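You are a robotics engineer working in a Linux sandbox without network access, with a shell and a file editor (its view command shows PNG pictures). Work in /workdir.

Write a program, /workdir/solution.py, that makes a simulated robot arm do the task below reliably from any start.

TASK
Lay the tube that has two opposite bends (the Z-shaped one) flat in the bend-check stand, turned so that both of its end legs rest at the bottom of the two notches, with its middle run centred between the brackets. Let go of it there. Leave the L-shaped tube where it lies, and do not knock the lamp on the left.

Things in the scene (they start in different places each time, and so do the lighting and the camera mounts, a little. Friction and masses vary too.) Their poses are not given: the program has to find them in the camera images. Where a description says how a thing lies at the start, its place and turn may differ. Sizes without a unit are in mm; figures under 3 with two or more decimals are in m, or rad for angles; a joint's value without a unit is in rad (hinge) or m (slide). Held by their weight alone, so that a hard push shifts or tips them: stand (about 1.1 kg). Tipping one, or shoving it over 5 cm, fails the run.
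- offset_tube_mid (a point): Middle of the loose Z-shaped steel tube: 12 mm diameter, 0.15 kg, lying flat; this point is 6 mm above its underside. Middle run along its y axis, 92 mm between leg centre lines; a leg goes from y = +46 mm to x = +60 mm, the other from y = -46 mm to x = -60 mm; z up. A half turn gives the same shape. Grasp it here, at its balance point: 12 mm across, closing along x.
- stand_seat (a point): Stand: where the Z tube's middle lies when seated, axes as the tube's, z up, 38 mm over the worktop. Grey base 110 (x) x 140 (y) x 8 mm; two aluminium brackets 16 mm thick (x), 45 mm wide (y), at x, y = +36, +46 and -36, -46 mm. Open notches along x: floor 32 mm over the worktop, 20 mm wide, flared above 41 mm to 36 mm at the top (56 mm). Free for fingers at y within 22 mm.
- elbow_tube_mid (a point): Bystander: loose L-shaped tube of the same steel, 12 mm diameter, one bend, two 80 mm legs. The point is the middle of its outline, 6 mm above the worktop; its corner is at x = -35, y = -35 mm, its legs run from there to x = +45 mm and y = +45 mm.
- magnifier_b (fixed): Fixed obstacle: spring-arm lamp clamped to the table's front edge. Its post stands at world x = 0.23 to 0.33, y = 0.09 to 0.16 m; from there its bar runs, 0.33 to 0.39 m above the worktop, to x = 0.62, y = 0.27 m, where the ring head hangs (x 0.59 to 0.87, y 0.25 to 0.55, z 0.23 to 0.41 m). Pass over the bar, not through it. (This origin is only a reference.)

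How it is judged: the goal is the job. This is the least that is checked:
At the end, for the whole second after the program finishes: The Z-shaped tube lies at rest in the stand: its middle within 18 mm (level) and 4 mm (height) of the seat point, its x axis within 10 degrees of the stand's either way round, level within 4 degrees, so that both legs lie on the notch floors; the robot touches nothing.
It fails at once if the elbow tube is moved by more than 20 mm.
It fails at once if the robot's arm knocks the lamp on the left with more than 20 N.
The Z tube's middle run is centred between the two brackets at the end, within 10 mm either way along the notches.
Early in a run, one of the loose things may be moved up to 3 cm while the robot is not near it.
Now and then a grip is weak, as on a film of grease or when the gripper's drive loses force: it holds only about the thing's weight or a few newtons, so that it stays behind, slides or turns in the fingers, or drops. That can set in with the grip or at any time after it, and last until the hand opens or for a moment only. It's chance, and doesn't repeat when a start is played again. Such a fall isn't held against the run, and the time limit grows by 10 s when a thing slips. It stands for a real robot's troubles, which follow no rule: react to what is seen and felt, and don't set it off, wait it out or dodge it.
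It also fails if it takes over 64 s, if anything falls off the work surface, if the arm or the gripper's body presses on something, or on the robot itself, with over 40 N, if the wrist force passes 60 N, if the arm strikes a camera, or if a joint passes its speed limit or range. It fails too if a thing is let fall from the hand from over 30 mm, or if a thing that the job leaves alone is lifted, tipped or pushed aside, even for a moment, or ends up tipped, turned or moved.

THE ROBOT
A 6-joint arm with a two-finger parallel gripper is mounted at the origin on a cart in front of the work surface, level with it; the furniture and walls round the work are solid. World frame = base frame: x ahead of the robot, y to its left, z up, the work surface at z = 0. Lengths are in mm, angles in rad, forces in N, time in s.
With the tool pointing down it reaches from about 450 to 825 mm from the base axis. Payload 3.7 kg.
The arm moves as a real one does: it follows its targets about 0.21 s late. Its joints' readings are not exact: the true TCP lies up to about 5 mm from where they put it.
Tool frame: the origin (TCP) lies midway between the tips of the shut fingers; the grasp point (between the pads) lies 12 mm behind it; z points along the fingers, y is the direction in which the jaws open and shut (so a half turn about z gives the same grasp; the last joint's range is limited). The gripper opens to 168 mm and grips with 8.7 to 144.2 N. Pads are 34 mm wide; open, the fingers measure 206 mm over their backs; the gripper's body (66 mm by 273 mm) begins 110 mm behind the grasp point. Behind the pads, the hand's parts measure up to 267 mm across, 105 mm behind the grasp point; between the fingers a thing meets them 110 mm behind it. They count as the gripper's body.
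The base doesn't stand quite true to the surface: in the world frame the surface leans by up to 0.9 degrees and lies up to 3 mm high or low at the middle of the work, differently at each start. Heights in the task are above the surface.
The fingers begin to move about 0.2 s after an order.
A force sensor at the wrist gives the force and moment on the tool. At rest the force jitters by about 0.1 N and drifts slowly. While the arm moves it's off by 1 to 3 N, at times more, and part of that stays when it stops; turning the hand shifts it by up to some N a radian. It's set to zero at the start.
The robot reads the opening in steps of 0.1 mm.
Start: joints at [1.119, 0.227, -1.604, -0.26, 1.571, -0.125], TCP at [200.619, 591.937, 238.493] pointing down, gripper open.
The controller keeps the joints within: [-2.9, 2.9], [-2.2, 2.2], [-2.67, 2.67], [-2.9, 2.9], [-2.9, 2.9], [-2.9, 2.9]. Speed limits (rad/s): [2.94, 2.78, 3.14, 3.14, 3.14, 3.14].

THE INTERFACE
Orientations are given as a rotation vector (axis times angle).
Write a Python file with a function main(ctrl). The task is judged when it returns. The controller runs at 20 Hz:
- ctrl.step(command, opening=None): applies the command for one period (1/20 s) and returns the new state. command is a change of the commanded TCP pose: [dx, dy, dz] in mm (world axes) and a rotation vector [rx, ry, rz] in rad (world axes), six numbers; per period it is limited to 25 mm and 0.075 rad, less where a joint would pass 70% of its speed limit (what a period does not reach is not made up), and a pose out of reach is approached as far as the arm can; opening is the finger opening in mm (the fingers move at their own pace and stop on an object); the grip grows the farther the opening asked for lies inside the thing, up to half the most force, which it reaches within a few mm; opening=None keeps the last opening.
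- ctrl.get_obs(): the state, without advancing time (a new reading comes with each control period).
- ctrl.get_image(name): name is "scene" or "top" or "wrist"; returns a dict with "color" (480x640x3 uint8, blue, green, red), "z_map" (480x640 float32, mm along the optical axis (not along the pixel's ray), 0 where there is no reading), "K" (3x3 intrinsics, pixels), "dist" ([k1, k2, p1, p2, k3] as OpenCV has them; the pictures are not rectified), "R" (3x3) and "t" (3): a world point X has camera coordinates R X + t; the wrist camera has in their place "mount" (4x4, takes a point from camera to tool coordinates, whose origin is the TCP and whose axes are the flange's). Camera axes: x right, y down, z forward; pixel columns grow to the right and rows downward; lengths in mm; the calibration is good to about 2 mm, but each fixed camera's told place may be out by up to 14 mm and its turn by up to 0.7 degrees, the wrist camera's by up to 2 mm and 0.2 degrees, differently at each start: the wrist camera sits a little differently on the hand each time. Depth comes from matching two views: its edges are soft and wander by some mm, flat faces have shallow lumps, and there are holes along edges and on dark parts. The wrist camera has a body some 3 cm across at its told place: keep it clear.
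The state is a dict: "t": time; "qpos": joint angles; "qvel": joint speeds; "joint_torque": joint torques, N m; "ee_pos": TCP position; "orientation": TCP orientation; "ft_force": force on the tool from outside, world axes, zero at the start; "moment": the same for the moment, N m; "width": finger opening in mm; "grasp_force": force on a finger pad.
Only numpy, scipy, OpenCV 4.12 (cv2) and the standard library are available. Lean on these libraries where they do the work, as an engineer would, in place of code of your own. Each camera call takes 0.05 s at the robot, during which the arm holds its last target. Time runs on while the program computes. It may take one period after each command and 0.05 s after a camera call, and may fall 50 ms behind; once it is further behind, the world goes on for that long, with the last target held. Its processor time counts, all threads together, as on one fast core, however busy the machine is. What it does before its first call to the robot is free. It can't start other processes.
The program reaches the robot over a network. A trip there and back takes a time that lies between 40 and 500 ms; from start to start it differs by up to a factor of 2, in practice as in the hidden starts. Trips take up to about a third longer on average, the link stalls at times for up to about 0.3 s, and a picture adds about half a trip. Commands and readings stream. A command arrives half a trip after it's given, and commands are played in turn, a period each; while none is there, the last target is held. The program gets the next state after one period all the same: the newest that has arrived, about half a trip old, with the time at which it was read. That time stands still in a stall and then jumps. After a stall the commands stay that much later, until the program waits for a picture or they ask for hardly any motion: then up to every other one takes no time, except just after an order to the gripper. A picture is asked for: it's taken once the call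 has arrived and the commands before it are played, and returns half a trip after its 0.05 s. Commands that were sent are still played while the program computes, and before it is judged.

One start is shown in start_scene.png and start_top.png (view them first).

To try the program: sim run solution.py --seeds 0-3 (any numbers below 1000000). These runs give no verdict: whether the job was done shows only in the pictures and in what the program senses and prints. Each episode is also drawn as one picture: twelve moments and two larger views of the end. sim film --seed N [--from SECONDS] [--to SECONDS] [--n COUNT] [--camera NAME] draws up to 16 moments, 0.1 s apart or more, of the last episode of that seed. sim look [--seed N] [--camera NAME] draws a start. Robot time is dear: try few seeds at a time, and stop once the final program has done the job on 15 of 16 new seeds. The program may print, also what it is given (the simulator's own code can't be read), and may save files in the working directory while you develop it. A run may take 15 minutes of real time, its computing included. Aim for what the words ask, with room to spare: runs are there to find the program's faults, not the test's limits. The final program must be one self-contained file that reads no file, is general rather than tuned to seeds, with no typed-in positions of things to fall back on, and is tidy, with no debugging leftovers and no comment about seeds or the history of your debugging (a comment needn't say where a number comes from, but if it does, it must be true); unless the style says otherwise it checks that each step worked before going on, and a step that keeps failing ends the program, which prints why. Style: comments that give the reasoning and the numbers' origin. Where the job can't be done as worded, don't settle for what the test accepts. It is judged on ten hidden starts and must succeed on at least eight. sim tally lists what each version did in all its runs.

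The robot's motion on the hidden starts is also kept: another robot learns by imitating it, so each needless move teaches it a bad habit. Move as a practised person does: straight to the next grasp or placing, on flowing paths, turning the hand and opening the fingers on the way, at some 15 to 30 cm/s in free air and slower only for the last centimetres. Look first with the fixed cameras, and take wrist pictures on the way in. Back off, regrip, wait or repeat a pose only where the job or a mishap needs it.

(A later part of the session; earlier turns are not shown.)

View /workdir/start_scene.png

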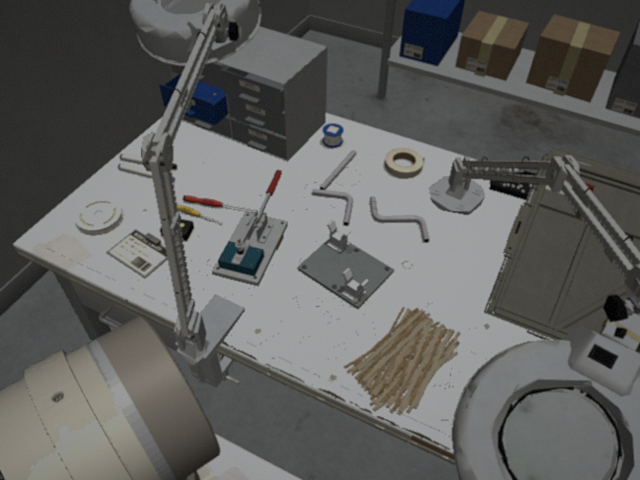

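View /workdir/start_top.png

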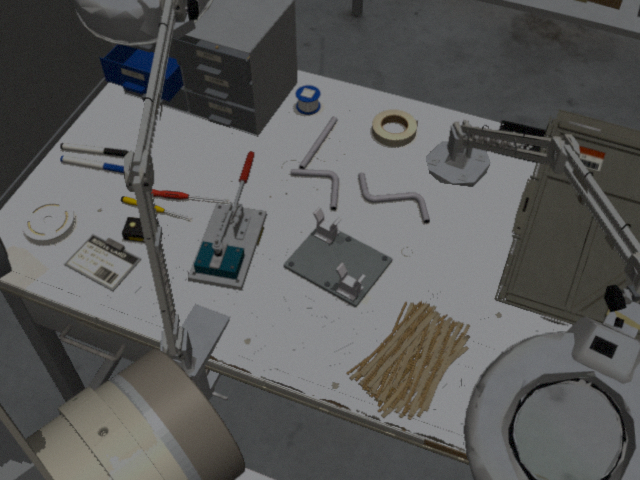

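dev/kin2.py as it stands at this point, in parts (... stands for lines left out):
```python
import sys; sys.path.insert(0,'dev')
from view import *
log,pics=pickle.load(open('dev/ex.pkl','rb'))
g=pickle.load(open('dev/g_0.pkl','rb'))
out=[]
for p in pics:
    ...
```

```bash
cd /workdir; cat > solution.py <<'E'
"""Lay the Z-shaped tube in the bend-check stand.

The fixed cameras find the tube, the stand and whatever stands tall round them. One wrist
picture above the tube and one above the stand give the exact poses; a last one checks the result.

The gripper's body is 273 mm long and the tube often lies near a lamp, a cabinet or a case, so
grasps and paths are tested against the sensed obstacles. Where an upright grasp has no room, the
hand leans, or stands off-centre and lets one jaw draw the tube in; where that fails too, the tube
is first moved into the open by a leg.

Units: mm, rad, s, N. A hand pose is [x, y, z, yaw, pitch, roll], level when the tool points down.
The pose of a thing is a 4x4 matrix.
"""
from collections import namedtuple
from itertools import product

import cv2
import numpy as np
from scipy.interpolate import BSpline
from scipy.optimize import least_squares, minimize
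from scipy.spatial import cKDTree
from scipy.spatial.transform import Rotation

cv2.setNumThreads(1)        # processor time counts over all threads, so more of them gain nothing

# Sizes from the task.
TUBE_R, LEG_X, LEG_Y = 6.0, 60.0, 46.0
PLATE_X, PLATE_Y, PLATE_TOP = 55.0, 70.0, 8.0           # half sizes and thickness
BRACKET_X, BRACKET_TOP, SEAT_Z = 36.0, 56.0, 38.0
PAD, FINGER = 17.0, 19.0                                # half a pad's width; (206 - 168) / 2
BEND_R = 16.0                                           # estimated from wrist pictures

# The arm: lengths fitted to joint and TCP readings, heights and girths read off depth pictures.
SHOULDER_Z, WRIST_LINK, WRIST_SIDE, TOOL = 318.0, 230.0, 78.0, 320.0
UPPER_ARM, FOREARM = 333.0, 326.0
CAMERA = np.array([94.5, -5.0, -220.5])                 # the wrist camera's told place on the tool

PERIOD = 0.05
SPEED, TURN_RATE, ACCEL = 280.0, 1.2, 600.0             # the limits are 500 mm/s and 1.5 rad/s
TIME_LIMIT = 64.0

# Contact is so stiff (60 N within about 2 mm) and the link so slow that heights can't be felt for.
TIP_GAP = 2.8           # fingertips over the worktop: half way up to the tube's widest point
RELEASE_GAP = 1.5       # legs over the notch floors when the hand opens
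GRIP, RELEASE = 8.0, 24.0       # openings: 4 mm inside the tube gives the full grip; 6 mm free a side
LOOK_HEIGHT, LOOK_OPENING = 110.0, 120.0    # the whole tube shows between the fingers
HOVER = 45.0            # over the seat, which leaves 21 mm between the tube and the brackets
ROOM, LEAST_ROOM = 28.0, 8.0    # wanted and least distance from obstacles, known to about 5 mm

# Maps of the worktop cover the part of it in front of the robot that the arm can reach.
CORNER, CELL, SHAPE = np.array([320.0, -310.0]), 2.0, (260, 310)
GRID = CORNER + CELL * np.indices(SHAPE).transpose(1, 2, 0)
TURNS = np.arange(36) * np.pi / 36      # both shapes repeat after a half turn


class Failure(Exception):
    """The job can't go on."""


# ---------------------------------------------------------------- geometry

def frame(rotation, origin):
    matrix = np.eye(4)
    matrix[:3, :3], matrix[:3, 3] = rotation, origin
    return matrix


def placed(matrix, points):
    return points @ matrix[:3, :3].T + matrix[:3, 3]


def local(matrix, points):
    return (points - matrix[:3, 3]) @ matrix[:3, :3]


def heading(matrix):
    return np.arctan2(matrix[1, 0], matrix[0, 0])


def tilt(matrix):
    return np.arccos(np.clip(matrix[2, 2], -1, 1))


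def axes(angle):
    c, s = np.cos(angle), np.sin(angle)
    return np.array([c, s]), np.array([-s, c])


def lying(xy, yaw, height, plane):
    """Pose of a thing that lies level with the plane z = a x + b y + c, at a height above it."""
    lean = Rotation.from_rotvec([plane[1], -plane[0], 0]) * Rotation.from_euler('z', yaw)
    return frame(lean.as_matrix(), [*xy, xy @ plane[:2] + plane[2] + height])


TOOL_DOWN = Rotation.from_euler('x', np.pi)


def tool_rotation(pose):
    return Rotation.from_euler('ZYX', pose[..., 3:]) * TOOL_DOWN


def tool_frame(pose):
    return frame(tool_rotation(pose).as_matrix(), pose[:3])


def hand_pose(matrix):
    angles = (Rotation.from_matrix(matrix[:3, :3]) * TOOL_DOWN.inv()).as_euler('ZYX')
    return np.r_[matrix[:3, 3], angles]


def sensed_frame(state):
    return frame(Rotation.from_rotvec(state['orientation']).as_matrix(), state['ee_pos'])


def raised(pose, height):
    return pose + [0, 0, height, 0, 0, 0]


def box_surface(low, high, spacing):
    ticks = [np.linspace(a, b, int((b - a) / spacing) + 2) for a, b in zip(low, high)]
    points = np.stack(np.meshgrid(*ticks, indexing='ij'), -1)
    outside = np.ones(points.shape[:3], bool)
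    outside[1:-1, 1:-1, 1:-1] = False
    return points[outside]


def tube_centre_line():
    """Points 0.5 mm apart along the tube, in its own frame."""
    run = np.arange(0.25, LEG_Y - BEND_R, 0.5)
    bend = np.arange(0, np.pi / 2, 0.5 / BEND_R)
    leg = np.arange(BEND_R, LEG_X, 0.5)
    x = np.r_[0 * run, BEND_R * (1 - np.cos(bend)), leg]
    y = np.r_[run, LEG_Y - BEND_R * (1 - np.sin(bend)), LEG_Y + 0 * leg]
    half = np.c_[x, y, 0 * x]
    return np.vstack([-half[::-1], half])


CENTRE_LINE = tube_centre_line()
CENTRE_TREE = cKDTree(CENTRE_LINE)
TUBE_POINTS = CENTRE_LINE[5::12]
# Just past the tube's ends and bends. Other tubes that touch can mimic a Z, but they run on here.
PAST_ENDS = np.array([[s * x, s * y, 0] for s in (1, -1) for x, y in
                      [(LEG_X + 8, LEG_Y), (LEG_X + 14, LEG_Y), (0, LEG_Y + 12), (-12, LEG_Y)]])
BRACKETS = np.vstack([s * box_surface((BRACKET_X - 8, LEG_Y - 22.5, 0), (BRACKET_X + 8, LEG_Y + 22.5, 0), 3)
                      for s in (1, -1)]) + [0, 0, BRACKET_TOP - SEAT_Z]
BODY = box_surface((-33, -137, -262), (33, 137, -117), 20)      # its top is read off depth pictures


# ---------------------------------------------------------------- pictures

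def shifted(image, offset):
    """The map whose every cell holds what lies `offset` mm away from it."""
    return np.roll(image, tuple(-np.round(offset / CELL).astype(int)), (0, 1))


def along(image, direction, length):
    """Mean of a map over a short line."""
    steps = np.arange(-length / 2, length / 2 + 1, 4.0)
    return sum(shifted(image, s * direction) for s in steps) / len(steps)


def cells(points):
    index = np.round((points[..., :2] - CORNER) / CELL).astype(int)
    return tuple(np.clip(index[..., k], 0, SHAPE[k] - 1) for k in (0, 1))


def best_matches(scores, count):
    """The best distinct (score, xy, yaw) from one score map for each of TURNS."""
    scores = np.array(scores)
    best, found = scores.max(0), []
    for _ in range(count):
        i, j = np.unravel_index(best.argmax(), SHAPE)
        found.append((float(best[i, j]), GRID[i, j], TURNS[scores[:, i, j].argmax()]))
        cv2.circle(best, (int(j), int(i)), 12, -9, -1)
    return found


def offset_between(edges, reference):
    """How far the scene in one edge map lies from that in another; cameras differ by under 40 mm."""
    n = int(40 / CELL)
    score = cv2.matchTemplate(reference, edges[n:-n, n:-n], cv2.TM_CCORR)
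    return CELL * (n - np.array(np.unravel_index(score.argmax(), score.shape)))


def soft_limit(edges):
    """Let faint and strong edges count alike."""
    return edges / (np.linalg.norm(edges, axis=-1, keepdims=True) + np.float32(0.04))


class View:
    """A depth picture as points in the world, with the worktop's plane fitted to them."""
    rays = {}

    def __init__(self, name, image, camera, depth):
        if name not in self.rays:
            pixels = np.indices((640, 480), np.float32).T.reshape(-1, 1, 2)
            flat = cv2.undistortPoints(pixels, image['K'], image['dist']).reshape(480, 640, 2)
            self.rays[name] = np.dstack([flat, np.ones((480, 640), np.float32)])
        self.image, self.camera, self.depth, self.valid = image, camera, depth, depth > 0
        self.points = placed(camera.astype(np.float32), self.rays[name] * depth[..., None])
        self.plane = self.fit_worktop()
        self.height = self.points @ np.float32([-self.plane[0], -self.plane[1], 1]) - np.float32(self.plane[2])

    def fit_worktop(self):
        points = self.points[::4, ::4][self.valid[::4, ::4]]
        inside = ((points[:, :2] > CORNER) & (points[:, :2] < GRID[-1, -1])).all(1)
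        points = points[inside & (abs(points[:, 2]) < 40)]
        if len(points) < 500:
            raise Failure('the worktop does not show in a picture')
        design = np.c_[points[:, :2], np.ones(len(points))]
        plane = np.array([0, 0, np.percentile(points[:, 2], 30)])
        for band in (8, 5, 3, 2.5, 2, 2):
            near = abs(points[:, 2] - design @ plane) < band
            plane = np.linalg.lstsq(design[near], points[near, 2], rcond=None)[0]
        return plane

    def project(self, points):
        """Pixels and depths of world points (the lenses have radial distortion only)."""
        seen = local(self.camera, points)
        flat = seen[..., :2] / seen[..., 2:]
        r2 = np.minimum((flat ** 2).sum(-1, keepdims=True), 1.5)
        k, matrix = self.image['dist'], self.image['K']
        pixels = flat * (1 + k[0] * r2 + k[1] * r2 ** 2) * np.diag(matrix)[:2] + matrix[:2, 2]
        return pixels.astype(np.float32), seen[..., 2]

    def edge_map(self):
        """Relative change of brightness per cell, seen from above, for all that lies low."""
        pixels = self.project(np.dstack([GRID, GRID @ self.plane[:2] + self.plane[2] + TUBE_R]))[0]
        grey = cv2.GaussianBlur(cv2.cvtColor(self.image['color'], cv2.COLOR_BGR2GRAY).astype(np.float32), (0, 0), 0.6)
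        grey = np.log(cv2.remap(grey, pixels, None, cv2.INTER_LINEAR) + 5)
        low = cv2.medianBlur((self.valid & (self.height < 22)).astype(np.uint8), 3)
        low = cv2.erode(cv2.remap(low, pixels, None, cv2.INTER_NEAREST), None)
        return np.dstack([cv2.Sobel(grey, -1, 0, 1), cv2.Sobel(grey, -1, 1, 0)]) * low[..., None] / 8


class FixedView(View):
    def __init__(self, name, image):
        # Soft depth edges would hang veils behind the lamps: snap each pixel to its near or far side.
        depth, kernel = image['z_map'], np.ones((7, 7), np.uint8)
        near, far = cv2.erode(np.where(depth > 0, depth, np.float32(1e4)), kernel), cv2.dilate(depth, kernel)
        depth = np.where(far - near > 40, np.where(depth - near < far - depth, near, far), depth)
        super().__init__(name, image, np.linalg.inv(frame(image['R'], image['t'])), depth)

    def standing_points(self):
        """All that is clearly above the depth's lumps, with z counted from the worktop."""
        middle = GRID.mean((0, 1))
        points = local(lying(middle, 0, 0, self.plane), self.points[self.valid & (self.height > 24)])
        return points + [*middle, 0]


def match_tube(edges):
    """Candidates for the Z tube from colour edges; the fixed cameras' depth is too coarse for it."""
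    ridges = []
    for edge, turn in zip(edges, TURNS):
        across = axes(turn)[1]
        one, other = shifted(edge, TUBE_R * across), shifted(edge, -TUBE_R * across)
        ridge = (one + other) / 4 + np.minimum(one, other) / 2
        clutter = sum(shifted(edge, s * 19 * across) for s in (1, -1)) / 2
        ridges.append((ridge, ridge - 0.6 * clutter))
    scores = []
    for i, turn in enumerate(TURNS):
        x, y = axes(turn)
        (any_leg, leg), (any_run, run) = ridges[i], ridges[i - len(TURNS) // 2]
        parts = [(shifted(run, 18 * y) + shifted(run, -18 * y)) / 2]
        parts += [(shifted(leg, s * (LEG_Y * y + 28 * x)) + shifted(leg, s * (LEG_Y * y + 45 * x))) / 2
                  for s in (1, -1)]
        runs_on = np.maximum.reduce([shifted(any_leg, s * (LEG_Y * y + 78 * x)) for s in (1, -1)]
                                    + [shifted(any_run, s * 70 * y) for s in (1, -1)])
        scores.append(sum(parts) / 6 + np.minimum.reduce(parts) / 2 - 0.3 * runs_on)
    return best_matches(scores, 3)


def match_stand(edges, standing):
    """The stand: a rectangle of edges with something tall in two opposite corners only."""
    tall = np.zeros(SHAPE, np.float32)
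    tall[cells(standing)] = 1
    bracket, around = np.minimum(2 * cv2.blur(tall, (11, 11)), 1), cv2.blur(tall, (21, 21))
    scores = []
    for i, turn in enumerate(TURNS):
        x, y = axes(turn)
        rim = sum(shifted(edges[i], s * PLATE_Y * y + 32 * k * x)
                  + shifted(edges[i - len(TURNS) // 2], s * PLATE_X * x + 45 * k * y)
                  for s in (1, -1) for k in (-1, 0, 1)) / 12
        both = np.minimum(*[shifted(bracket, s * (BRACKET_X * x + LEG_Y * y)) for s in (1, -1)])
        extra = np.maximum.reduce([shifted(around, s * (BRACKET_X * x - 40 * y)) for s in (1, 0, -1)])
        scores.append((rim + both) / 2 - extra)
    return best_matches(scores, 1)[0]


def oriented_edges(edges):
    """For each of TURNS, how surely (0 to 1) a 28 mm edge of that direction passes each cell."""
    maps = []
    for turn in TURNS:
        x, y = np.float32(axes(turn))
        strength = abs(along(edges @ y, x, 8)) - along(abs(edges @ x), x, 8)
        maps.append(along(np.clip(strength / 0.025, 0, 1), x, 28))
    return maps


class WristView(View):
    def __init__(self, image, state):
        self.tool = sensed_frame(state)
        super().__init__('wrist', image, self.tool @ image['mount'], image['z_map'])
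        x, y, z = np.moveaxis(local(self.tool.astype(np.float32), self.points), -1, 0)
        side = abs(y) - state['width'] / 2
        hand = (abs(x) < 40) & (z < -95) | (abs(x) < PAD + 3) & (side > -2) & (side < FINGER + 8) & (z < 3)
        # Depth is smeared for some pixels round the hand and round every other steep step.
        hand = cv2.dilate((hand & self.valid).astype(np.uint8), np.ones((11, 11), np.uint8)) > 0
        steep = cv2.morphologyEx(cv2.medianBlur(self.depth, 3), cv2.MORPH_GRADIENT, np.ones((3, 3))) > 9
        self.valid &= ~hand & ~steep
        self.height = cv2.medianBlur(self.height, 3)
        self.relief = np.full(SHAPE, -99, np.float32)
        np.maximum.at(self.relief, cells(self.points[self.valid]), self.height[self.valid])
        self.relief[[0, -1]] = self.relief[:, [0, -1]] = -99
        self.relief = cv2.medianBlur(self.relief, 3)
        self.known = self.relief > -20
        # Pixels on the side of a tube that faces the camera, clear of its smeared flanks.
        front = cv2.erode(np.where(self.valid, self.depth, np.float32(1e4)), np.ones((9, 9), np.uint8))
        self.crests = self.points[self.valid & (self.height > 8.5) & (self.depth < front + 4)]

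    def things(self, tube):
        """The top of everything on the worktop but the Z tube, one point a cell."""
        mask = self.relief > 4.5
        points = np.c_[GRID[mask], self.relief[mask] + GRID[mask] @ self.plane[:2] + self.plane[2]]
        return points[CENTRE_TREE.query(local(tube, points), distance_upper_bound=12)[0] > 12]

    def fit_tube(self, guess):
        """Fit the tube in all six freedoms. Returns its pose, or None if the picture denies it."""
        tube = guess
        for reach in (16, 9):
            points = local(tube, self.crests)
            points = points[(abs(points) < (LEG_X + reach, LEG_Y + reach, reach)).all(1)]
            points = points[::max(1, len(points) // 700)]
            points = points[CENTRE_TREE.query(points)[0] < reach]
            if len(points) < 40:
                return None

            def moved(v):
                return frame(Rotation.from_rotvec(v[3:] / 50).as_matrix(), v[:3])

            def misfit(v):
                # The weak pull to the guess holds whatever a partly hidden tube leaves open.
                return np.r_[CENTRE_TREE.query(local(moved(v - 1), points))[0] - TUBE_R, 0.05 * (v - 1)]

            fit = least_squares(misfit, np.ones(6), loss='cauchy', diff_step=0.05, max_nfev=12, xtol=0.01)
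            tube = tube @ moved(fit.x - 1)
        there, missing = self.probe(placed(tube, TUBE_POINTS))
        runs_on = self.probe(placed(tube, PAST_ENDS))[0]
        fits = there.sum() >= 11 and missing.sum() <= 2 and runs_on.reshape(2, 4)[:, :2].sum(1).max() < 2
        whole = there.sum() >= len(TUBE_POINTS) - 6 and not missing.any() and runs_on.sum() <= 2
        return tube if fits or whole else None

    def probe(self, centres):
        """For points on a supposed centre line: is a tube seen there; does the camera see past?"""
        pixels, depth = self.project(centres)
        sample = lambda image: cv2.remap(image, pixels[None], None, cv2.INTER_NEAREST)[0]
        gap = sample(self.depth) - (depth - TUBE_R)
        seen = sample(self.valid.astype(np.uint8)) > 0
        return seen & (abs(gap) < 4), seen & (gap > 6)

    def find_tube(self, expected):
        """Search the whole picture for the Z tube, which may be lying on top of other things."""
        kernel = np.ones((11, 11), np.uint8)
        ground = cv2.dilate(cv2.erode(np.where(self.known, self.relief, np.float32(500)), kernel), kernel)
        narrow = (self.relief - ground > 6) | (self.relief > 8.5) & (self.relief < 14) & (ground < 4)
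        evidence = np.where(self.known, np.where(narrow, 1, -1), 0).astype(np.float32)
        scores = []
        for turn in TURNS:
            rotation = np.array(axes(turn))
            scores.append(sum(shifted(evidence, p) for p in TUBE_POINTS[::2, :2] @ rotation)
                          - sum(shifted(evidence, p) for p in PAST_ENDS[:, :2] @ rotation) / 2)
        guesses = []
        for _, xy, yaw in best_matches(scores, 4):
            line = placed(lying(xy, yaw, 0, self.plane), TUBE_POINTS)
            seen = narrow[cells(line)]
            if seen.sum() >= 8:
                design = np.c_[TUBE_POINTS[seen, :2], np.ones(seen.sum())]
                a, b, c = np.linalg.lstsq(design, self.relief[cells(line)][seen] - TUBE_R, rcond=None)[0]
                lean = Rotation.from_rotvec(np.arctan([b, -a, 0])).as_matrix()
                guesses.append(lying(xy, yaw, c, self.plane) @ frame(lean, 0))
        for guess in guesses + [expected]:
            tube = self.fit_tube(guess)
            if tube is not None:
                height = tube[2, 3] - tube[:2, 3] @ self.plane[:2] - self.plane[2]
                if height < TUBE_R + 2.5 and tilt(tube) < 0.07:     # then the worktop tells best
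                    return lying(tube[:2, 3], heading(tube), TUBE_R, self.plane)
                return tube
        return None

    def find_stand(self, expected):
        """Fit the outline of the stand's base within 44 mm of where it is expected, or return None."""
        plate = self.known * np.select([self.relief < 3, self.relief < 11], [-1, 1], 0).astype(np.float32)
        rim = np.array([(s * PLATE_X, t, s, 0) for s in (1, -1) for t in range(-63, 64, 9)]
                       + [(t, s * PLATE_Y, 0, s) for s in (1, -1) for t in range(-45, 46, 9)])
        shifts = np.array(list(product(range(-44, 45, 4), repeat=2)))
        options = []
        for yaw in heading(expected) + np.radians([0, -4, 4, -8, 8]):
            rotation = np.array(axes(yaw))
            edge, outward = expected[:2, 3] + shifts[:, None] + rim[:, :2] @ rotation, 5 * rim[:, 2:] @ rotation
            score = ((plate[cells(edge - outward)] > 0) & (plate[cells(edge + outward)] < 0)).sum(1)
            options.append((score.max(), *(expected[:2, 3] + shifts[score.argmax()]), yaw))
        start = np.array(max(options, key=lambda option: option[0])[1:])

        def outside(v, xy):
            return abs((xy - v[:2]) @ np.array(axes(v[2])).T) - (PLATE_X, PLATE_Y)

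        low = (self.valid & (self.height < 10))[::2, ::2]
        xy, height = self.points[::2, ::2, :2][low], self.height[::2, ::2][low]
        near = abs(outside(start, xy).max(1)) < 8
        xy, height = xy[near], height[near]
        if len(xy) < 300:
            return None
        fit = least_squares(lambda v: PLATE_TOP / (1 + np.exp(np.minimum(outside(v, xy).max(1), 30))) - height,
                            start, loss='cauchy', x_scale=(1, 1, 0.02), max_nfev=15)
        stand = lying(fit.x[:2], fit.x[2], SEAT_Z, self.plane)
        on_step = outside(fit.x, xy[(abs(height - PLATE_TOP / 2) < 2) & (abs(fit.fun) < 2)])
        both_ways = min((on_step[:, 0] > on_step[:, 1]).sum(), (on_step[:, 0] < on_step[:, 1]).sum()) > 15
        brackets = self.relief[cells(placed(stand, BRACKETS))]
        return stand if both_ways and (brackets > 25).sum() > 15 and np.median(abs(fit.fun)) < 1.5 else None


# ---------------------------------------------------------------- obstacles and paths

def left_lamp():
    """The lamp's bar and ring head as the task gives them; the fixed cameras see only part of the head."""
    angle = np.linspace(0, 2 * np.pi, 200)
    ring = [np.c_[730 + 140 * np.cos(angle), 400 + 150 * np.sin(angle), z + 0 * angle] for z in range(230, 411, 5)]
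    return np.vstack(ring + [np.linspace((280, 125, z), (620, 270, z), 80) for z in range(330, 391, 5)])


class Obstacles:
    """Distance to the nearest obstacle point on a grid, and what it means for the robot."""
    ORIGIN, VOXEL, SIZE, FAR = np.float32([160, -440, -10]), 5.0, (150, 180, 100), 10

    def __init__(self, points):
        index = np.round((points - self.ORIGIN) / self.VOXEL).astype(int)
        index = index[((index >= 0) & (index < self.SIZE)).all(1)]
        free = np.ones(np.roll(self.SIZE, 1), np.uint8)
        free[index[:, 2], index[:, 0], index[:, 1]] = 0
        # OpenCV's transform layer by layer, then across layers: far quicker than one in 3-D.
        layers = np.array([cv2.distanceTransform(layer, cv2.DIST_L2, 5) for layer in free])
        layers = np.round(np.minimum(layers, self.FAR) ** 2).astype(np.uint8)
        squared = layers.copy()
        for k in range(1, self.FAR):
            np.minimum(squared[k:], layers[:-k] + k * k, out=squared[k:])
            np.minimum(squared[:-k], layers[k:] + k * k, out=squared[:-k])
        squared[-1] = squared[:, [0, -1]] = squared[:, :, [0, -1]] = self.FAR ** 2
        self.squared = squared

    def distance(self, points):
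        """Least distance over the last but one axis, up to 50 mm."""
        index = ((points - self.ORIGIN) / self.VOXEL + 0.5).astype(np.int32)
        flat = np.ravel_multi_index((index[..., 2], index[..., 0], index[..., 1]), self.squared.shape, 'clip')
        return self.VOXEL * np.sqrt(self.squared.take(flat).min(-1).astype(float))

    def room(self, poses, tips=None):
        """Clearance of body, camera and arm at each pose (negative if out of reach), and of `tips`."""
        rotation, tcp = tool_rotation(poses).as_matrix(), poses[:, None, :3]
        carried = lambda points: points @ rotation.transpose(0, 2, 1) + tcp
        wrist = tcp - TOOL * rotation[:, None, :, 2]
        swing = np.arctan2(wrist[..., 1], wrist[..., 0]) - np.arcsin(WRIST_SIDE / np.hypot(wrist[..., 0], wrist[..., 1]))
        left = np.stack([-np.sin(swing), np.cos(swing), 0 * swing], -1)
        link = np.cross(rotation[:, None, :, 2], left)
        link /= np.linalg.norm(link, axis=-1, keepdims=True)
        joint4 = wrist - WRIST_LINK * link - WRIST_SIDE * left
        span = joint4 - (0, 0, SHOULDER_Z)
        reach = np.linalg.norm(span, axis=-1, keepdims=True)
        ahead = np.clip((UPPER_ARM ** 2 - FOREARM ** 2 + reach ** 2) / (2 * reach), 0, UPPER_ARM)
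        elbow = (0, 0, SHOULDER_Z) + (ahead * span + np.sqrt(UPPER_ARM ** 2 - ahead ** 2) * np.cross(span, left)) / reach
        # The links are tubes round their axes; sample their surfaces all the way round.
        up = np.cross(link, left)
        ring = np.linspace(0, 2 * np.pi, 10, endpoint=False)[:, None]
        shell = lambda centre, u, v, radius: centre + radius * (np.cos(ring) * u + np.sin(ring) * v)
        arm = [shell(wrist - d * link, left, up, 42) for d in range(-40, 200, 26)]
        arm += [shell(joint4 + d * left, link, up, 47) for d in range(-75, 126, 25)]
        arm += [shell(elbow + d * left, link, up, 62) for d in (0, 50, 100, 150)]
        arm += [shell(joint4 + f * (elbow - joint4), left, up, 50) for f in np.arange(0.15, 0.9, 0.1)]
        room = np.minimum(self.distance(np.concatenate(arm + [carried(BODY)], 1)),
                          self.distance(carried(CAMERA + box_surface((-16,) * 3, (16,) * 3, 40))))
        # The elbow's limit of 2.67 rad allows no less than 154 mm; the last joint's is 2.9 rad.
        within = np.minimum.reduce([reach[:, 0, 0] - 160, 645 - reach[:, 0, 0],
                                    200 * (2.8 - abs(swing[:, 0] - poses[:, 3]))])
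        room = np.where(within < 0, within - 10, room)
        return room if tips is None else (room, self.distance(carried(tips)))

    def route(self, controls, free, opening, held=None, wanted=(ROOM, 18)):
        """A smooth path along control poses; those numbered in `free` give way to obstacles."""
        tips = [box_surface((-PAD, opening / 2, -110), (PAD, opening / 2 + FINGER, 0), 20) * (1, s, 1) for s in (1, -1)]
        if held is not None:
            tips.append(placed(held, TUBE_POINTS - (0, 0, TUBE_R)))
        tips, controls = np.vstack(tips), np.array(controls)
        basis = spline_basis(len(controls), 36)
        at_ends = self.room(controls[[0, -1]], tips)

        def bent(change):
            result = controls.copy()
            result[free, :4] += change.reshape(-1, 4) * (1, 1, 1, TURN_RATE / SPEED)
            return result

        def assess(change):
            poses = basis @ bent(change)
            done = travelled(poses)
            lack = 0
            for room, ends, want in zip(self.room(poses, tips), at_ends, wanted):
                # Where a path must start or end in a tight place, it is asked to open out gradually.
                want = np.minimum(want, np.minimum(ends[0] + 0.2 * done, ends[1] + 0.2 * (done[-1] - done)) - 3)
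                lack += np.maximum(want - room, 0) ** 2 @ np.gradient(done) / 20
            return lack, done[-1] + 0.2 * np.linalg.norm(change) + 2 * lack

        change = np.zeros(4 * len(free))
        if free and assess(change)[0] > 10:
            pushes = [np.tile([*push, 0], len(free)) for push in product((0, -50, 50), (0, -70, 70), (0, 40))]
            change = min(pushes, key=lambda push: assess(push)[1])
            simplex = change + np.vstack([0 * change, 30 * np.eye(len(change))])
            change = minimize(lambda c: assess(c)[1], change, method='Nelder-Mead',
                              options={'initial_simplex': simplex, 'maxfev': 25 * len(change), 'xatol': 3, 'fatol': 3}).x
        path = spline_basis(len(controls), 300) @ bent(change)
        least = self.room(path[::5]).min()
        if least < min(LEAST_ROOM, at_ends[0].min() - 3):
            raise Failure(f'no free path to {np.round(controls[-1, :3])}: {least:.0f} mm of room')
        return path


def spline_basis(count, samples):
    """Quadratic B-spline: it keeps exactly to a line through its last three control points."""
    knots = np.r_[0, 0, np.linspace(0, 1, count - 1), 1, 1]
    return BSpline.design_matrix(np.linspace(0, 1, samples), knots, 2).toarray()


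def travelled(poses):
    """Distance along a path, with turning counted as the travel that takes as long."""
    steps = np.diff(poses, axis=0)
    length = np.maximum(np.linalg.norm(steps[:, :3], axis=1), np.linalg.norm(steps[:, 3:], axis=1) * SPEED / TURN_RATE)
    return np.r_[0, np.cumsum(length + 1e-6)]


def shortfall(room, wanted=ROOM):
    """Cost of a clearance: nothing when it is ample, steeply more as it runs out."""
    return 1.5 * np.maximum(wanted - room, 0) + 8 * np.maximum(17 - room, 0) + 1000 * (room < LEAST_ROOM)


def fingers_hit(pose, opening, things, margin):
    """Whether the fingers, coming down and closing, pass within `margin` of any of the things."""
    x, y, z = local(tool_frame(pose), things).T
    return ((abs(x) < PAD + margin) & (abs(y) < opening / 2 + FINGER + margin) & (z < 0.5) & (z > -110)).sum() > 2


# ---------------------------------------------------------------- motion

class Arm:
    def __init__(self, ctrl):
        self.ctrl = ctrl
        self.state = ctrl.get_obs()
        self.pose = hand_pose(sensed_frame(self.state))     # as commanded
        self.opening = self.state['width']

    def step(self, pose=None):
        pose = self.pose if pose is None else pose
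        turn = (tool_rotation(pose) * tool_rotation(self.pose).inv()).as_rotvec()
        self.state = self.ctrl.step(np.r_[pose[:3] - self.pose[:3], turn], self.opening)
        self.pose = pose

    def wait_for(self, condition, seconds):
        for _ in range(int(seconds / PERIOD)):
            if condition():
                return True
            self.step()
        return False

    def holding(self):
        """An empty hand closes to GRIP; the tube keeps it at about 12 mm."""
        return self.state['width'] > GRIP + 1.5

    def follow(self, path, gentle=False, carrying=False):
        """Travel a path. Returns False if it is cut short by a lost tube or an unexpected contact."""
        done = travelled(path)
        left = done[-1] - done
        direction = np.gradient(path[:, :3], done, axis=0)
        bend = np.linalg.norm(np.gradient(direction, done, axis=0), axis=1)
        limit = np.minimum(SPEED, np.sqrt(1.5 * ACCEL / (bend + 1e-6)))
        limit = np.minimum(limit, 14 + 4 * left if gentle else 25 + 7 * left) ** 2
        limit[0] = 15 ** 2
        limit = np.minimum.accumulate(limit - 2 * ACCEL * done) + 2 * ACCEL * done
        speed = np.sqrt(np.minimum.accumulate((limit - 2 * ACCEL * left)[::-1])[::-1] + 2 * ACCEL * left)
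        times = np.r_[0, np.cumsum(2 * np.diff(done) / (speed[1:] + speed[:-1]))]
        marks = np.interp(np.arange(PERIOD, times[-1] + PERIOD, PERIOD), times, done)
        at = lambda mark: np.array([np.interp(mark, done, column) for column in path.T])
        force, last = self.state['ft_force'], 0
        for mark in marks:
            self.step(at(mark))
            # The sensor is off by a few newtons in motion, so 15 N more than at the start is contact.
            if np.linalg.norm(self.state['ft_force'] - force) > 15:
                self.back_off(at, mark, max(mark - 15, 0))
                return False
            if carrying and not self.holding():
                self.opening = RELEASE      # shut fingers must not come down on the fallen tube
                if gentle:
                    self.back_off(at, mark, max(mark - 15, 0))
                else:
                    for share in np.cumsum([0.8, 0.6, 0.4, 0.2]):
                        self.step(at(mark + share * (mark - last)))
                return False
            last = mark
        return True

    def back_off(self, at, start, end):
        for share in (0.3, 0.6, 0.85, 1):
            self.step(at(start + share * (end - start)))

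    def look(self):
        """A wrist picture. Its pose is read only afterwards, so the lagging arm must have come to rest."""
        for _ in range(6):
            self.step()
        if not self.wait_for(lambda: np.linalg.norm(self.state['ee_pos'] - self.pose[:3]) < 4, 2):
            raise Failure('the arm does not reach its target')
        image = self.ctrl.get_image('wrist')
        self.state = self.ctrl.get_obs()
        return WristView(image, self.state)


# ---------------------------------------------------------------- the job

Grasp = namedtuple('Grasp', 'cost pose opening held by_leg')    # held: the tube's pose in the tool frame


class Job:
    def __init__(self, ctrl):
        self.survey(ctrl)
        self.arm = Arm(ctrl)
        self.deadline = TIME_LIMIT - 8      # a pick and place takes about 8 s
        self.things = None                  # low things, known from the first wrist picture on

    def survey(self, ctrl):
        """Find the tube, the stand and the obstacles with the fixed cameras."""
        images = {name: ctrl.get_image(name) for name in ('top', 'scene')}
        views = [FixedView(name, image) for name, image in images.items()]
        edges = [view.edge_map() for view in views]
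        # The two cameras' errors are independent: split their difference.
        half = CELL * np.round(offset_between(*map(soft_limit, edges)) / 2 / CELL)
        rest = half - offset_between(*map(soft_limit, edges))
        self.edges = (shifted(edges[0], half) + shifted(edges[1], rest)) / 2
        standing = np.vstack([view.standing_points() - [*shift, 0] for view, shift in zip(views, (half, rest))])
        standing = standing[(standing[:, 0] > 215) & (abs(standing[:, 1]) < 460)]     # not the robot itself
        oriented = oriented_edges(self.edges)
        score, xy, yaw = match_stand(oriented, standing[abs(standing[:, 1]) < 300])
        if score < 0.5:
            raise Failure('the stand does not show in the fixed cameras')
        self.plane = np.zeros(3)
        self.stand = lying(xy, yaw, SEAT_Z, self.plane)
        self.candidates = [lying(xy, yaw, TUBE_R, self.plane) for _, xy, yaw in match_tube(oriented)]
        standing = standing[np.unique(standing // 5 @ (1, 1e3, 1e6), return_index=True)[1]]
        self.standing = standing[cKDTree(standing).query(standing, 8, distance_upper_bound=11)[0][:, -1] < 11]
        self.obstacles = Obstacles(np.vstack([self.standing, left_lamp()]))

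    def take_in(self, view, tube):
        """Update the worktop, the obstacles and the stand from a wrist picture."""
        if self.edges is not None:
            # The fixed cameras are out by up to 2 cm. Line their map up with the first wrist picture,
            # leaving out the tube, which may have been moved meanwhile.
            edges = view.edge_map()
            mask = np.zeros(SHAPE, np.uint8)
            mask[cells(placed(tube, CENTRE_LINE))] = 1
            edges[cv2.dilate(mask, np.ones((13, 13), np.uint8)) > 0] = 0
            shift = offset_between(soft_limit(edges), soft_limit(self.edges))
            self.standing[:, :2] += shift
            self.standing[:, 2] += self.standing[:, :2] @ view.plane[:2] + view.plane[2]
            self.stand = lying(self.stand[:2, 3] + shift, heading(self.stand), SEAT_Z, view.plane)
            self.edges = None
        self.plane, self.known, self.things = view.plane, view.known, view.things(tube)
        stand = view.find_stand(self.stand)
        self.stand = self.stand if stand is None else stand
        self.obstacles = Obstacles(np.vstack([self.standing, left_lamp(), self.things, placed(self.stand, BRACKETS)]))
        taken = np.ones(SHAPE, np.uint8)
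        taken[cells(self.things)] = 0
        self.spare = CELL * cv2.distanceTransform(taken, cv2.DIST_L2, 5) - TUBE_R   # round a tube's centre line

    def grasp_options(self, tube, by_leg):
        """Grasps with their cost in awkwardness: leaning, drawing the tube in, opening only narrowly."""
        spots = [(s * (LEG_X - 20), s * LEG_Y, 0) for s in (1, -1)] if by_leg else [(0, 0, 0)]
        direction = tube[:3, 0 if by_leg else 1]
        yaws = np.arctan2(direction[1], direction[0]) + np.pi * np.array([-1, 0, 1])
        leans = (0, -8, 8, -16, 16) if by_leg else (0, -8, 8, -16, 16, -23, 23)
        draws = (0,) if by_leg else (0, -15, 15, -30, 30, -45, 45)
        options = []
        for spot, yaw in product(placed(tube, np.array(spots)), yaws[abs(yaws) < np.pi]):
            x, y = axes(yaw)
            height = spot[2] - spot[:2] @ self.plane[:2] - self.plane[2]
            # A tube that lies on something can be taken deeper between the pads.
            depths = (TUBE_R - TIP_GAP,) if height < PLATE_TOP + 2 else (7, TUBE_R - TIP_GAP)
            for lean, draw, depth in product(leans, draws, depths):
                pitch = np.radians(lean)
                # A leaning pad reaches down with one corner: lift it by as much, and shift it back
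                # so that the finger stays within the 22 mm that the brackets leave free.
                xy = spot[:2] + draw * y - 13 * pitch * x
                z = xy @ self.plane[:2] + self.plane[2] + height - depth + PAD * abs(np.sin(pitch))
                pose = np.array([*xy, z, yaw, pitch - self.plane[:2] @ x, self.plane[:2] @ y])
                drawn_in = frame(tube[:3, :3], tube[:3, 3] + [*(draw * y), 0])
                cost = 0.6 * abs(lean) + 0.03 * lean ** 2 + 0.7 * abs(draw) + 60 * by_leg + 3 * (depth < depths[0])
                options.append(Grasp(cost, pose, 36 + 2 * abs(draw), np.linalg.inv(tool_frame(pose)) @ drawn_in, by_leg))
        return options

    def choose_grasp(self, tube):
        """The least awkward grasp that has room at the tube and, if it is the last, at the stand."""
        best = None
        for grasp in sorted(self.grasp_options(tube, False) + self.grasp_options(tube, True), key=lambda g: g.cost):
            if best is not None and grasp.cost > best.cost:
                break
            cost = grasp.cost + (3 if self.things is None else 12) * abs(grasp.pose[3] - self.arm.pose[3])
            cost += shortfall(self.obstacles.room(np.array([grasp.pose, raised(grasp.pose, 30)])).min())
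            if cost > (1000 if best is None else best.cost):
                continue
            if not grasp.by_leg:
                cost += self.choose_seat(grasp.held, grasp.pose[3])[0]
            if self.things is not None:
                things = self.things[np.linalg.norm(self.things[:, :2] - grasp.pose[:2], axis=1) < 110]
                if fingers_hit(grasp.pose, grasp.opening, things, 6):
                    grasp = grasp._replace(opening=grasp.opening - 12)
                    cost += 12 + 15 * fingers_hit(grasp.pose, grasp.opening, things, 5)
                    cost += 1000 * fingers_hit(grasp.pose, grasp.opening, things, 2)
                sweep = np.linspace(placed(tube, TUBE_POINTS), placed(tool_frame(grasp.pose) @ grasp.held, TUBE_POINTS), 8)
                if np.linalg.norm(sweep[-1] - sweep[0]) > 1:
                    spare = self.spare[cells(sweep)].min(1)
                    cost += 1000 * (spare[1:].min() < min(7, spare[0]) or not self.known[cells(sweep)].mean() > 0.9)
            if best is None or cost < best.cost:
                best = grasp._replace(cost=cost)
        if best is None or best.cost > 1000:
            raise Failure('there is no room to grasp the tube')
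        return best

    def choose_seat(self, held, yaw):
        """Cost and hand pose for seating the held tube, the better way round."""
        poses = np.array([hand_pose(self.stand @ np.diag([s, s, 1, 1]) @ np.linalg.inv(held)) for s in (1, -1)])
        room = self.obstacles.room(np.vstack([poses, raised(poses, HOVER)])).reshape(2, 2).min(0)
        costs = shortfall(room) + 5 * abs(poses[:, 3] - yaw)
        return costs.min(), poses[costs.argmin()]

    def choose_lookout(self, tube, pose, height):
        """A roomy pose above `pose`, as near to it as may be, from which the tube shows."""
        offsets = np.array([(x, y, z, 0, 0, 0) for x, y, z in product(range(-100, 101, 25), range(-125, 126, 25), (0, -25, 40))])
        poses = raised(pose, height) + offsets
        ahead = np.einsum('ij,ni->nj', tool_rotation(pose).as_matrix(), tube[:3, 3] - poses[:, :3])
        off_centre = np.linalg.norm(ahead[:, :2] - (25, 0), axis=1)
        costs = 0.1 * np.linalg.norm(offsets, axis=1) + 0.4 * np.maximum(off_centre - 45, 0) + 8 * (offsets[:, 2] < 0)
        best = (np.inf, None)
        for batch in np.array_split(costs.argsort(), 12):
            if costs[batch[0]] > best[0]:
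                break
            total = costs[batch] + shortfall(self.obstacles.room(poses[batch]), 45 if self.things is None else ROOM)
            best = min(best, (total.min(), batch[total.argmin()]))
        return poses[best[1]]

    def enter(self, tube):
        """From the start in one sweep over the lamp's bar and down to a lookout over the tube."""
        arm = self.arm
        goal = self.choose_lookout(tube, self.choose_grasp(tube).pose, LOOK_HEIGHT)
        # Cross the bar (390 mm high) where the arm reaches well and the ring head is still far off.
        crossing, onward = np.array([515, 225, 455]), np.array([62, -85, 0])
        corners = [crossing - 1.3 * onward, crossing + 1.1 * onward, goal[:3] + (-25, -0.3 * goal[1], 130)]
        controls = [np.r_[xyz, (1 - f) * arm.pose[3:] + f * goal[3:]] for xyz, f in zip(corners, (0.4, 0.7, 1))]
        path = self.obstacles.route([arm.pose, *controls, goal], [2, 3], LOOK_OPENING, wanted=(42, 42))
        arm.opening = LOOK_OPENING
        if not arm.follow(path):
            raise Failure('the hand met something on the way in')

    def move_to(self, goal, opening):
        """Free the fingers upwards, then go to a pose."""
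        arm = self.arm
        low = arm.pose[2] < self.stand[2, 3] + HOVER - 10
        if low:
            clear = raised(arm.pose, 30)
            arm.follow(self.obstacles.route([arm.pose, raised(arm.pose, 10), clear, raised((clear + goal) / 2, 15), goal],
                                            [3], arm.opening))
            arm.opening = opening
        elif travelled(np.array([arm.pose, goal]))[-1] > 10:
            arm.opening = opening
            arm.follow(self.obstacles.route([arm.pose, (arm.pose + goal) / 2, goal], [1], opening))
        arm.opening = opening

    def locate(self, expected):
        """Find the tube from where the hand is; failing that, from other likely places."""
        for retry in range(4):
            view = self.arm.look()
            tube = view.find_tube(expected)
            if tube is not None:
                return view, tube
            if retry == 1 and self.things is None:
                expected = self.candidates[1]
            elif retry == 2:
                expected = frame(np.eye(3), (expected[:3, 3] + self.stand[:3, 3]) / 2)
            above = np.r_[expected[:2, 3], 0, self.arm.pose[3] / 2 ** retry, 0, 0]
            self.move_to(self.choose_lookout(expected, above, 190 + 25 * retry), 168)
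        raise Failure('the Z tube does not show in the wrist pictures')

    def seated(self, tube):
        """Whether the tube lies in the notches, well inside the task's limits."""
        relative = np.linalg.inv(self.stand) @ tube
        return ((abs(relative[:3, 3]) < (7, 8, 3)).all() and abs(relative[1, 0]) < np.sin(np.radians(8))
                and tilt(relative) < np.radians(3.3))

    def pick(self, grasp):
        """Go down and close; returns whether the tube is between the pads."""
        arm, pose = self.arm, grasp.pose
        between = np.r_[0.75 * pose[:2] + 0.25 * arm.pose[:2], (pose[2] + arm.pose[2]) / 2 + 10, pose[3:]]
        path = self.obstacles.route([arm.pose, between, raised(pose, 30), raised(pose, 10), pose], [1], grasp.opening)
        arm.opening = grasp.opening
        if not arm.follow(path, gentle=True):
            return False
        for _ in range(2):
            arm.opening = GRIP
            arm.wait_for(lambda: arm.state['width'] < 2 * TUBE_R + 1.5, 1.6)
            if arm.wait_for(lambda: arm.state['grasp_force'] > 30, 0.4) and arm.holding():
                return arm.state['width'] < 2 * TUBE_R + 3
            if not arm.holding():
                return False
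            print('The grip feels weak: gripping again.')
            self.let_go()
        return False

    def let_go(self):
        self.arm.opening = RELEASE
        if not self.arm.wait_for(lambda: self.arm.state['width'] > 2 * TUBE_R + 4, 2):
            raise Failure('the hand does not open')

    def choose_parking(self, held):
        """Hand pose that lays the held tube on the nearest bare patch with room for an upright grasp."""
        hand = self.arm.pose
        tube = tool_frame(hand) @ held
        options = []
        for turn in np.radians([0, -25, 25, -50, 50, -75, 75]):
            shifts = np.array(list(product(range(-150, 151, 10), repeat=2)))
            rotation = np.array(axes(heading(tube) + turn))
            line = cells(tube[:2, 3] + shifts[:, None] + TUBE_POINTS[:, :2] @ rotation)
            spare = self.spare[line].min(1)
            bare = (spare > 8) & (self.known[line].mean(1) > 0.9)
            costs = 0.2 * np.linalg.norm(shifts, axis=1) + 12 * abs(turn) + 2 * np.maximum(18 - spare, 0)
            options += [(cost, *shift, turn) for cost, shift in zip(costs[bare], shifts[bare])]
        best = (1000, None)
        for batch in np.array_split(np.array(sorted(options)), len(options) // 30 + 1):
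            if len(batch) == 0 or batch[0, 0] > best[0]:
                break
            yaws = heading(tube) + batch[:, 3] + np.pi / 2
            upright = np.c_[tube[:2, 3] + batch[:, 1:3], 0 * yaws + 10, np.arctan(np.tan(yaws)), 0 * yaws, 0 * yaws]
            costs = batch[:, 0] + shortfall(self.obstacles.room(upright), ROOM + 10)
            for cost, (_, *shift, turn), regrasp in sorted(zip(costs, batch, upright), key=lambda item: item[0]):
                if cost > best[0]:
                    break
                pose = self.lowered(lying(tube[:2, 3] + shift, heading(tube) + turn, TUBE_R, self.plane), held, LEG_X)
                cost += shortfall(self.obstacles.room(np.array([pose, raised(pose, 30)])).min())
                if cost < best[0] and not any(fingers_hit(raised(p, -8), 36, self.things, 5) for p in (pose, regrasp)):
                    best = (cost, pose)
        if best[1] is None:
            raise Failure('there is no bare place to lay the tube down')
        return best[1]

    def lowered(self, target, held, support):
        """Hand pose that puts the tube just above `target`, resting on legs `support` mm from its middle.

        The hand makes up for a tube that has turned in the fingers only as far as it may lean;
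        for the rest it stops when the lower leg is down.
        """
        pose = hand_pose(target @ np.linalg.inv(held))
        pose[4:] = np.clip(pose[4:], (-0.45, -0.2), (0.45, 0.2))
        tube = tool_frame(pose) @ held
        sag = abs(target[:3, 2] @ tube[:3, :3] @ (support, LEG_Y, 0))
        pose[:3] += target[:3, 3] - tube[:3, 3]
        return raised(pose, sag + RELEASE_GAP)

    def park(self, held):
        """Lay the tube on the worktop for a better grasp; returns where it should now be."""
        arm = self.arm
        goal = self.choose_parking(held)
        top = max(arm.pose[2], goal[2] + 35)
        controls = [arm.pose, np.r_[arm.pose[:2], top, arm.pose[3:]], np.r_[goal[:2], top, goal[3:]], raised(goal, 10), goal]
        controls.insert(2, (controls[1] + controls[2]) / 2)
        arm.follow(self.obstacles.route(controls, [2], GRIP, held, (ROOM, 10)), gentle=True, carrying=True)
        self.let_go()
        return sensed_frame(arm.state) @ held

    def seat(self, held):
        """Carry the tube to the stand and lay it in; returns where it should now be."""
        arm = self.arm
        hover = raised(self.choose_seat(held, arm.pose[3])[1], HOVER)
        vias = [np.r_[(1 - f) * arm.pose[:2] + f * hover[:2], hover[2] + 12, (1 - f) * arm.pose[3:] + f * hover[3:]]
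                for f in (0.12, 0.7)]
        path = self.obstacles.route([arm.pose, raised(arm.pose, 8), raised(arm.pose, 25), *vias, hover], [3, 4], GRIP, held)
        if not arm.follow(path, carrying=True):
            return self.mishap(held)
        view = arm.look()
        if not arm.holding():
            return self.mishap(held)
        stand, tube = view.find_stand(self.stand), self.find_in_hand(view, held)
        if stand is None:
            raise Failure('the stand does not show under the hand')
        self.stand = stand
        if tube is None:
            raise Failure('the tube does not show in the hand')
        held = np.linalg.inv(view.tool) @ tube
        goal = self.lowered(stand @ np.diag([*np.sign([stand[:3, 0] @ tube[:3, 0]] * 2), 1, 1]), held, BRACKET_X + 8)
        if tilt(tool_frame(goal) @ held) > 0.45 or fingers_hit(goal, 2 * TUBE_R, placed(stand, BRACKETS), 1):
            print('The tube has shifted too far in the fingers: laying it down.')
            self.take_in(view, tube)
            return self.park(held)
        # The notches' flares begin 18 mm above the seat; the last 25 mm are straight down.
        path = self.obstacles.route([arm.pose, raised(goal, 36), raised(goal, 14), goal], [], GRIP)
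        if not arm.follow(path, gentle=True, carrying=True):
            print('The tube slipped or touched early on the way down.')
        self.let_go()
        return tool_frame(goal) @ held

    def find_in_hand(self, view, held):
        """The tube where it was grasped, or turned about the jaws' axis or its own middle run."""
        for about_x, about_y in sorted(product((0, -0.35, 0.35, -0.7, 0.7), repeat=2), key=np.linalg.norm):
            turned = frame(Rotation.from_rotvec([about_x, about_y, 0]).as_matrix(), 0)
            tube = view.fit_tube(view.tool @ held @ turned)
            if tube is not None:
                return tube
        return None

    def mishap(self, held):
        """After a carry that was cut short; returns where the tube should now be."""
        if self.arm.opening == GRIP and self.arm.holding():
            print('The hand met something: laying the tube down.')
            return self.park(held)
        print('The tube slipped out of the fingers.')
        self.deadline += 10
        tube = sensed_frame(self.arm.state) @ held
        return lying(tube[:2, 3], heading(tube), TUBE_R, self.plane)

    def run(self):
        arm, expected = self.arm, self.candidates[0]
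        self.enter(expected)
        for attempt in range(7):
            view, tube = self.locate(expected)
            self.take_in(view, tube)
            if self.seated(tube):
                print('The Z tube lies in the stand.')
                return
            if attempt == 6 or arm.state['t'] > self.deadline:
                break
            grasp = self.choose_grasp(tube)
            if not self.pick(grasp):
                print('The grasp failed.')
                self.let_go()
                expected = tube
            else:
                expected = self.park(grasp.held) if grasp.by_leg else self.seat(grasp.held)
            if self.seated(expected) or np.linalg.norm(expected[:3, 3] - self.stand[:3, 3]) < 8:
                self.move_to(raised(arm.pose, 70), RELEASE)     # clear of the stand, with the tube in view
            else:
                pose = self.choose_grasp(expected).pose if grasp.by_leg else np.r_[expected[:3, 3], arm.pose[3:]]
                self.move_to(self.choose_lookout(expected, pose, LOOK_HEIGHT), LOOK_OPENING)
        raise Failure('the tube is still not seated after repeated tries')


def main(ctrl):
    try:
        Job(ctrl).run()
    except Failure as reason:
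        print(f'Stopped: {reason}.')
E
cat > dev/off.py <<'E'
import sys,pickle,time,glob; sys.path.insert(0,'.')
import numpy as np, cv2, solution as S
np.set_printoptions(precision=2,suppress=True,linewidth=170)
class Done(Exception):pass
class C:
    def __init__(s,d): s.d=d;s.P=[]
    def get_image(s,n):
        if n=='wrist': raise Done
        return s.d[n]
    def get_obs(s): return s.d['obs']
def desc(T): return '(%.1f,%.1f,%.1f) yaw %.1f tilt %.1f'%(*T[:3,3],np.degrees(S.heading(T)),np.degrees(S.tilt(T))) if T is not None else 'None'
def dp(p): return np.r_[p[:3],np.degrees(p[3:])].round()
if __name__=='__main__':
  om=S.match_tube
  def mt(e):
    r=om(e);print('  tube',[(round(s,2),*xy.tolist()) for s,xy,_ in r]);return r
  S.match_tube=mt
  for k in range(12):
    d=pickle.load(open(f'dev/g_{k}.pkl','rb'));t0=time.process_time();j=S.Job(C(d));t1=time.process_time()
    g=j.choose_grasp(j.candidates[0]);t2=time.process_time()
    def fol(path,**kw):
        r=j.obstacles.room(path[::5],S.box_surface((-17,-79,-110),(17,79,0),20));print('  entry len %.0f room %.0f tips %.0f zmax %.0f'%(S.travelled(path)[-1],r[0].min(),r[1].min(),path[:,2].max()),dp(path[-1]));return True
    j.arm.follow=fol;j.enter(j.candidates[0]);t3=time.process_time()
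    print(k,desc(j.candidates[0]),'stand',desc(j.stand),'\n  grasp %.0f'%g.cost,dp(g.pose),g.opening,g.by_leg,j.obstacles.room(g.pose[None]),'t %.2f %.2f %.2f'%(t1-t0,t2-t1,t3-t2))
  log,pics=pickle.load(open('dev/ex.pkl','rb'));d=pickle.load(open('dev/g_0.pkl','rb'))
  for p in pics:
    if p['name']=='wrist' and 'mov' not in p['tag']:
        j=S.Job(C(d));s0=j.stand.copy();t0=time.process_time();v=S.WristView(p,p['obs']);t1=time.process_time();T=v.find_tube(j.candidates[0]);t2=time.process_time()
        st=v.find_stand(j.stand);t3=time.process_time();a=j.standing[0].copy()
        if T is not None: j.take_in(v,T);print('   free fit',desc(v.fit_tube(T)),'shift',j.standing[0]-a,'tube d',T[:2,3]-j.candidates[0][:2,3],'stand d',j.stand[:2,3]-s0[:2,3])
        print(p['tag'],desc(T),desc(st),'t %.2f %.2f %.2f %.2f'%(t1-t0,t2-t1,t3-t2,time.process_time()-t3))
E
OMP_NUM_THREADS=1 python3 dev/off.py
```

```text
  tube [(0.87, 652.0, 72.0), (0.46, 454.0, 270.0), (0.46, 402.0, -300.0)]
  entry len 990 room 48 tips 37 zmax 455 [623.  33. 113. -15.   0.   0.]
0 (652.0,72.0,6.0) yaw 75.0 tilt 0.0 stand (562.0,-14.0,38.0) yaw 165.0 tilt 0.0 
  grasp 23 [648.  58.   3. -15.   0.   0.] 66 False [32.4] t 0.82 0.05 0.07
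  tube [(0.93, 650.0, 12.0), (0.4, 770.0, 224.0), (0.4, 394.0, -290.0)]
  entry len 1004 room 50 tips 40 zmax 455 [650.  12. 113. -25.   0.   0.]
1 (650.0,12.0,6.0) yaw 65.0 tilt 0.0 stand (506.0,-46.0,38.0) yaw 0.0 tilt 0.0 
  grasp 11 [650.  12.   3. -25.   0.   0.] 36 False [50.] t 0.57 0.03 0.05
  tube [(0.65, 648.0, 190.0), (0.5, 456.0, 282.0), (0.37, 492.0, 296.0)]
  entry len 965 room 50 tips 32 zmax 455 [653. 162. 119. 100. -23.   0.]
2 (648.0,190.0,6.0) yaw 10.0 tilt 0.0 stand (530.0,-78.0,38.0) yaw 165.0 tilt 0.0 
  grasp 83 [603. 187.   9. 100. -23.   0.] 126 False [21.79] t 0.45 0.19 0.24
  tube [(0.94, 694.0, 26.0), (0.47, 446.0, 270.0), (0.47, 772.0, 210.0)]
  entry len 1013 room 50 tips 48 zmax 455 [694.  26. 113.  60.   0.   0.]
3 (694.0,26.0,6.0) yaw 150.0 tilt 0.0 stand (492.0,-14.0,38.0) yaw 5.0 tilt 0.0 
  grasp 4 [694.  26.   3.  60.   0.   0.] 36 False [50.] t 0.63 0.03 0.04
  tube [(0.74, 604.0, 38.0), (0.41, 770.0, 214.0), (0.4, 442.0, 276.0)]
  entry len 994 room 50 tips 50 zmax 455 [604.  13. 113.  85.   0.   0.]
4 (604.0,38.0,6.0) yaw 175.0 tilt 0.0 stand (424.0,-10.0,38.0) yaw 165.0 tilt 0.0 
  grasp 2 [604.  38.   3.  85.   0.   0.] 36 False [37.42] t 0.51 0.03 0.05
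  tube [(0.9, 646.0, -158.0), (0.45, 402.0, -296.0), (0.39, 780.0, 214.0)]
  entry len 1072 room 50 tips 50 zmax 455 [ 622. -134.  115.  140.    8.    0.]
5 (646.0,-158.0,6.0) yaw 50.0 tilt 0.0 stand (452.0,-10.0,38.0) yaw 175.0 tilt 0.0 
  grasp 20 [ 647. -159.    5.  140.    8.    0.] 36 False [32.02] t 0.62 0.06 0.08
  tube [(0.89, 590.0, -102.0), (0.72, 656.0, 44.0), (0.5, 406.0, -294.0)]
  entry len 1033 room 50 tips 42 zmax 455 [552. -75. 113.  25.   0.   0.]
6 (590.0,-102.0,6.0) yaw 115.0 tilt 0.0 stand (428.0,-24.0,38.0) yaw 165.0 tilt 0.0 
  grasp 28 [577. -75.   3.  25.   0.   0.] 96 False [32.4] t 0.52 0.08 0.10
  tube [(0.88, 664.0, 134.0), (0.46, 456.0, 284.0), (0.4, 780.0, 220.0)]
  entry len 990 room 41 tips 37 zmax 455 [664.  64. 113.   0.   0.   0.]
7 (664.0,134.0,6.0) yaw 90.0 tilt 0.0 stand (570.0,-94.0,38.0) yaw 170.0 tilt 0.0 
  grasp 44 [664.  89.   3.   0.   0.   0.] 126 False [26.93] t 0.51 0.08 0.09
  tube [(0.76, 672.0, -46.0), (0.5, 448.0, 104.0), (0.42, 400.0, -304.0)]
  entry len 1035 room 50 tips 44 zmax 455 [672. -46. 113. -20.   0.   0.]
8 (672.0,-46.0,6.0) yaw 70.0 tilt 0.0 stand (446.0,-14.0,38.0) yaw 0.0 tilt 0.0 
  grasp 11 [672. -46.   3. -20.   0.   0.] 36 False [43.01] t 0.56 0.04 0.05
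  tube [(0.83, 578.0, -136.0), (0.43, 406.0, -302.0), (0.34, 346.0, -54.0)]
  entry len 1053 room 50 tips 42 zmax 455 [ 580. -111.  115.  -15.   -8.    0.]
9 (578.0,-136.0,6.0) yaw 75.0 tilt 0.0 stand (434.0,-30.0,38.0) yaw 10.0 tilt 0.0 
  grasp 17 [ 580. -136.    5.  -15.   -8.    0.] 36 False [43.87] t 0.45 0.03 0.05
  tube [(0.74, 606.0, -166.0), (0.4, 394.0, -294.0), (0.34, 772.0, 214.0)]
  entry len 1069 room 50 tips 42 zmax 455 [ 561. -142.  119.  -10.  -23.    0.]
10 (606.0,-166.0,6.0) yaw 80.0 tilt 0.0 stand (450.0,-8.0,38.0) yaw 5.0 tilt 0.0 
  grasp 43 [ 611. -167.    9.  -10.  -23.    0.] 36 False [32.02] t 0.48 0.11 0.16
  tube [(0.73, 686.0, -116.0), (0.45, 396.0, -304.0), (0.42, 448.0, 270.0)]
  entry len 1077 room 50 tips 44 zmax 455 [ 686. -116.  113.  105.    0.    0.]
11 (686.0,-116.0,6.0) yaw 15.0 tilt 0.0 stand (560.0,-74.0,38.0) yaw 0.0 tilt 0.0 
  grasp 5 [ 686. -116.    3.  105.    0.    0.] 36 False [26.46] t 0.49 0.02 0.04
  tube [(0.87, 652.0, 72.0), (0.46, 454.0, 270.0), (0.46, 402.0, -300.0)]
   free fit (662.4,89.9,13.8) yaw 72.7 tilt 0.5 shift [2.   4.   1.13] tube d [10.45 17.87] stand d [0.76 6.87]
250 (662.4,89.9,14.3) yaw 72.7 tilt 0.8 (562.8,-7.1,44.7) yaw 161.1 tilt 0.8 t 0.09 0.15 0.05 0.19
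  tube [(0.87, 652.0, 72.0), (0.46, 454.0, 270.0), (0.46, 402.0, -300.0)]
   free fit (662.7,90.5,13.7) yaw 73.5 tilt 1.0 shift [0.   6.   0.56] tube d [10.73 18.52] stand d [0. 6.]
120 (662.7,90.5,14.0) yaw 73.5 tilt 0.8 None t 0.05 0.11 0.03 0.13
  tube [(0.87, 652.0, 72.0), (0.46, 454.0, 270.0), (0.46, 402.0, -300.0)]
   free fit (663.9,89.6,13.5) yaw 72.5 tilt 1.3 shift [0.   6.   0.22] tube d [11.87 17.59] stand d [0. 6.]
70 (663.9,89.6,13.8) yaw 72.5 tilt 0.8 None t 0.05 0.12 0.04 0.14
  tube [(0.87, 652.0, 72.0), (0.46, 454.0, 270.0), (0.46, 402.0, -300.0)]
   free fit (665.2,89.1,13.5) yaw 72.3 tilt 0.9 shift [4.   4.   2.27] tube d [13.17 17.12] stand d [2.49 4.4 ]
stand (665.2,89.1,13.9) yaw 72.3 tilt 0.6 (564.5,-9.6,44.7) yaw 162.1 tilt 0.6 t 0.05 0.12 0.05 0.17
```

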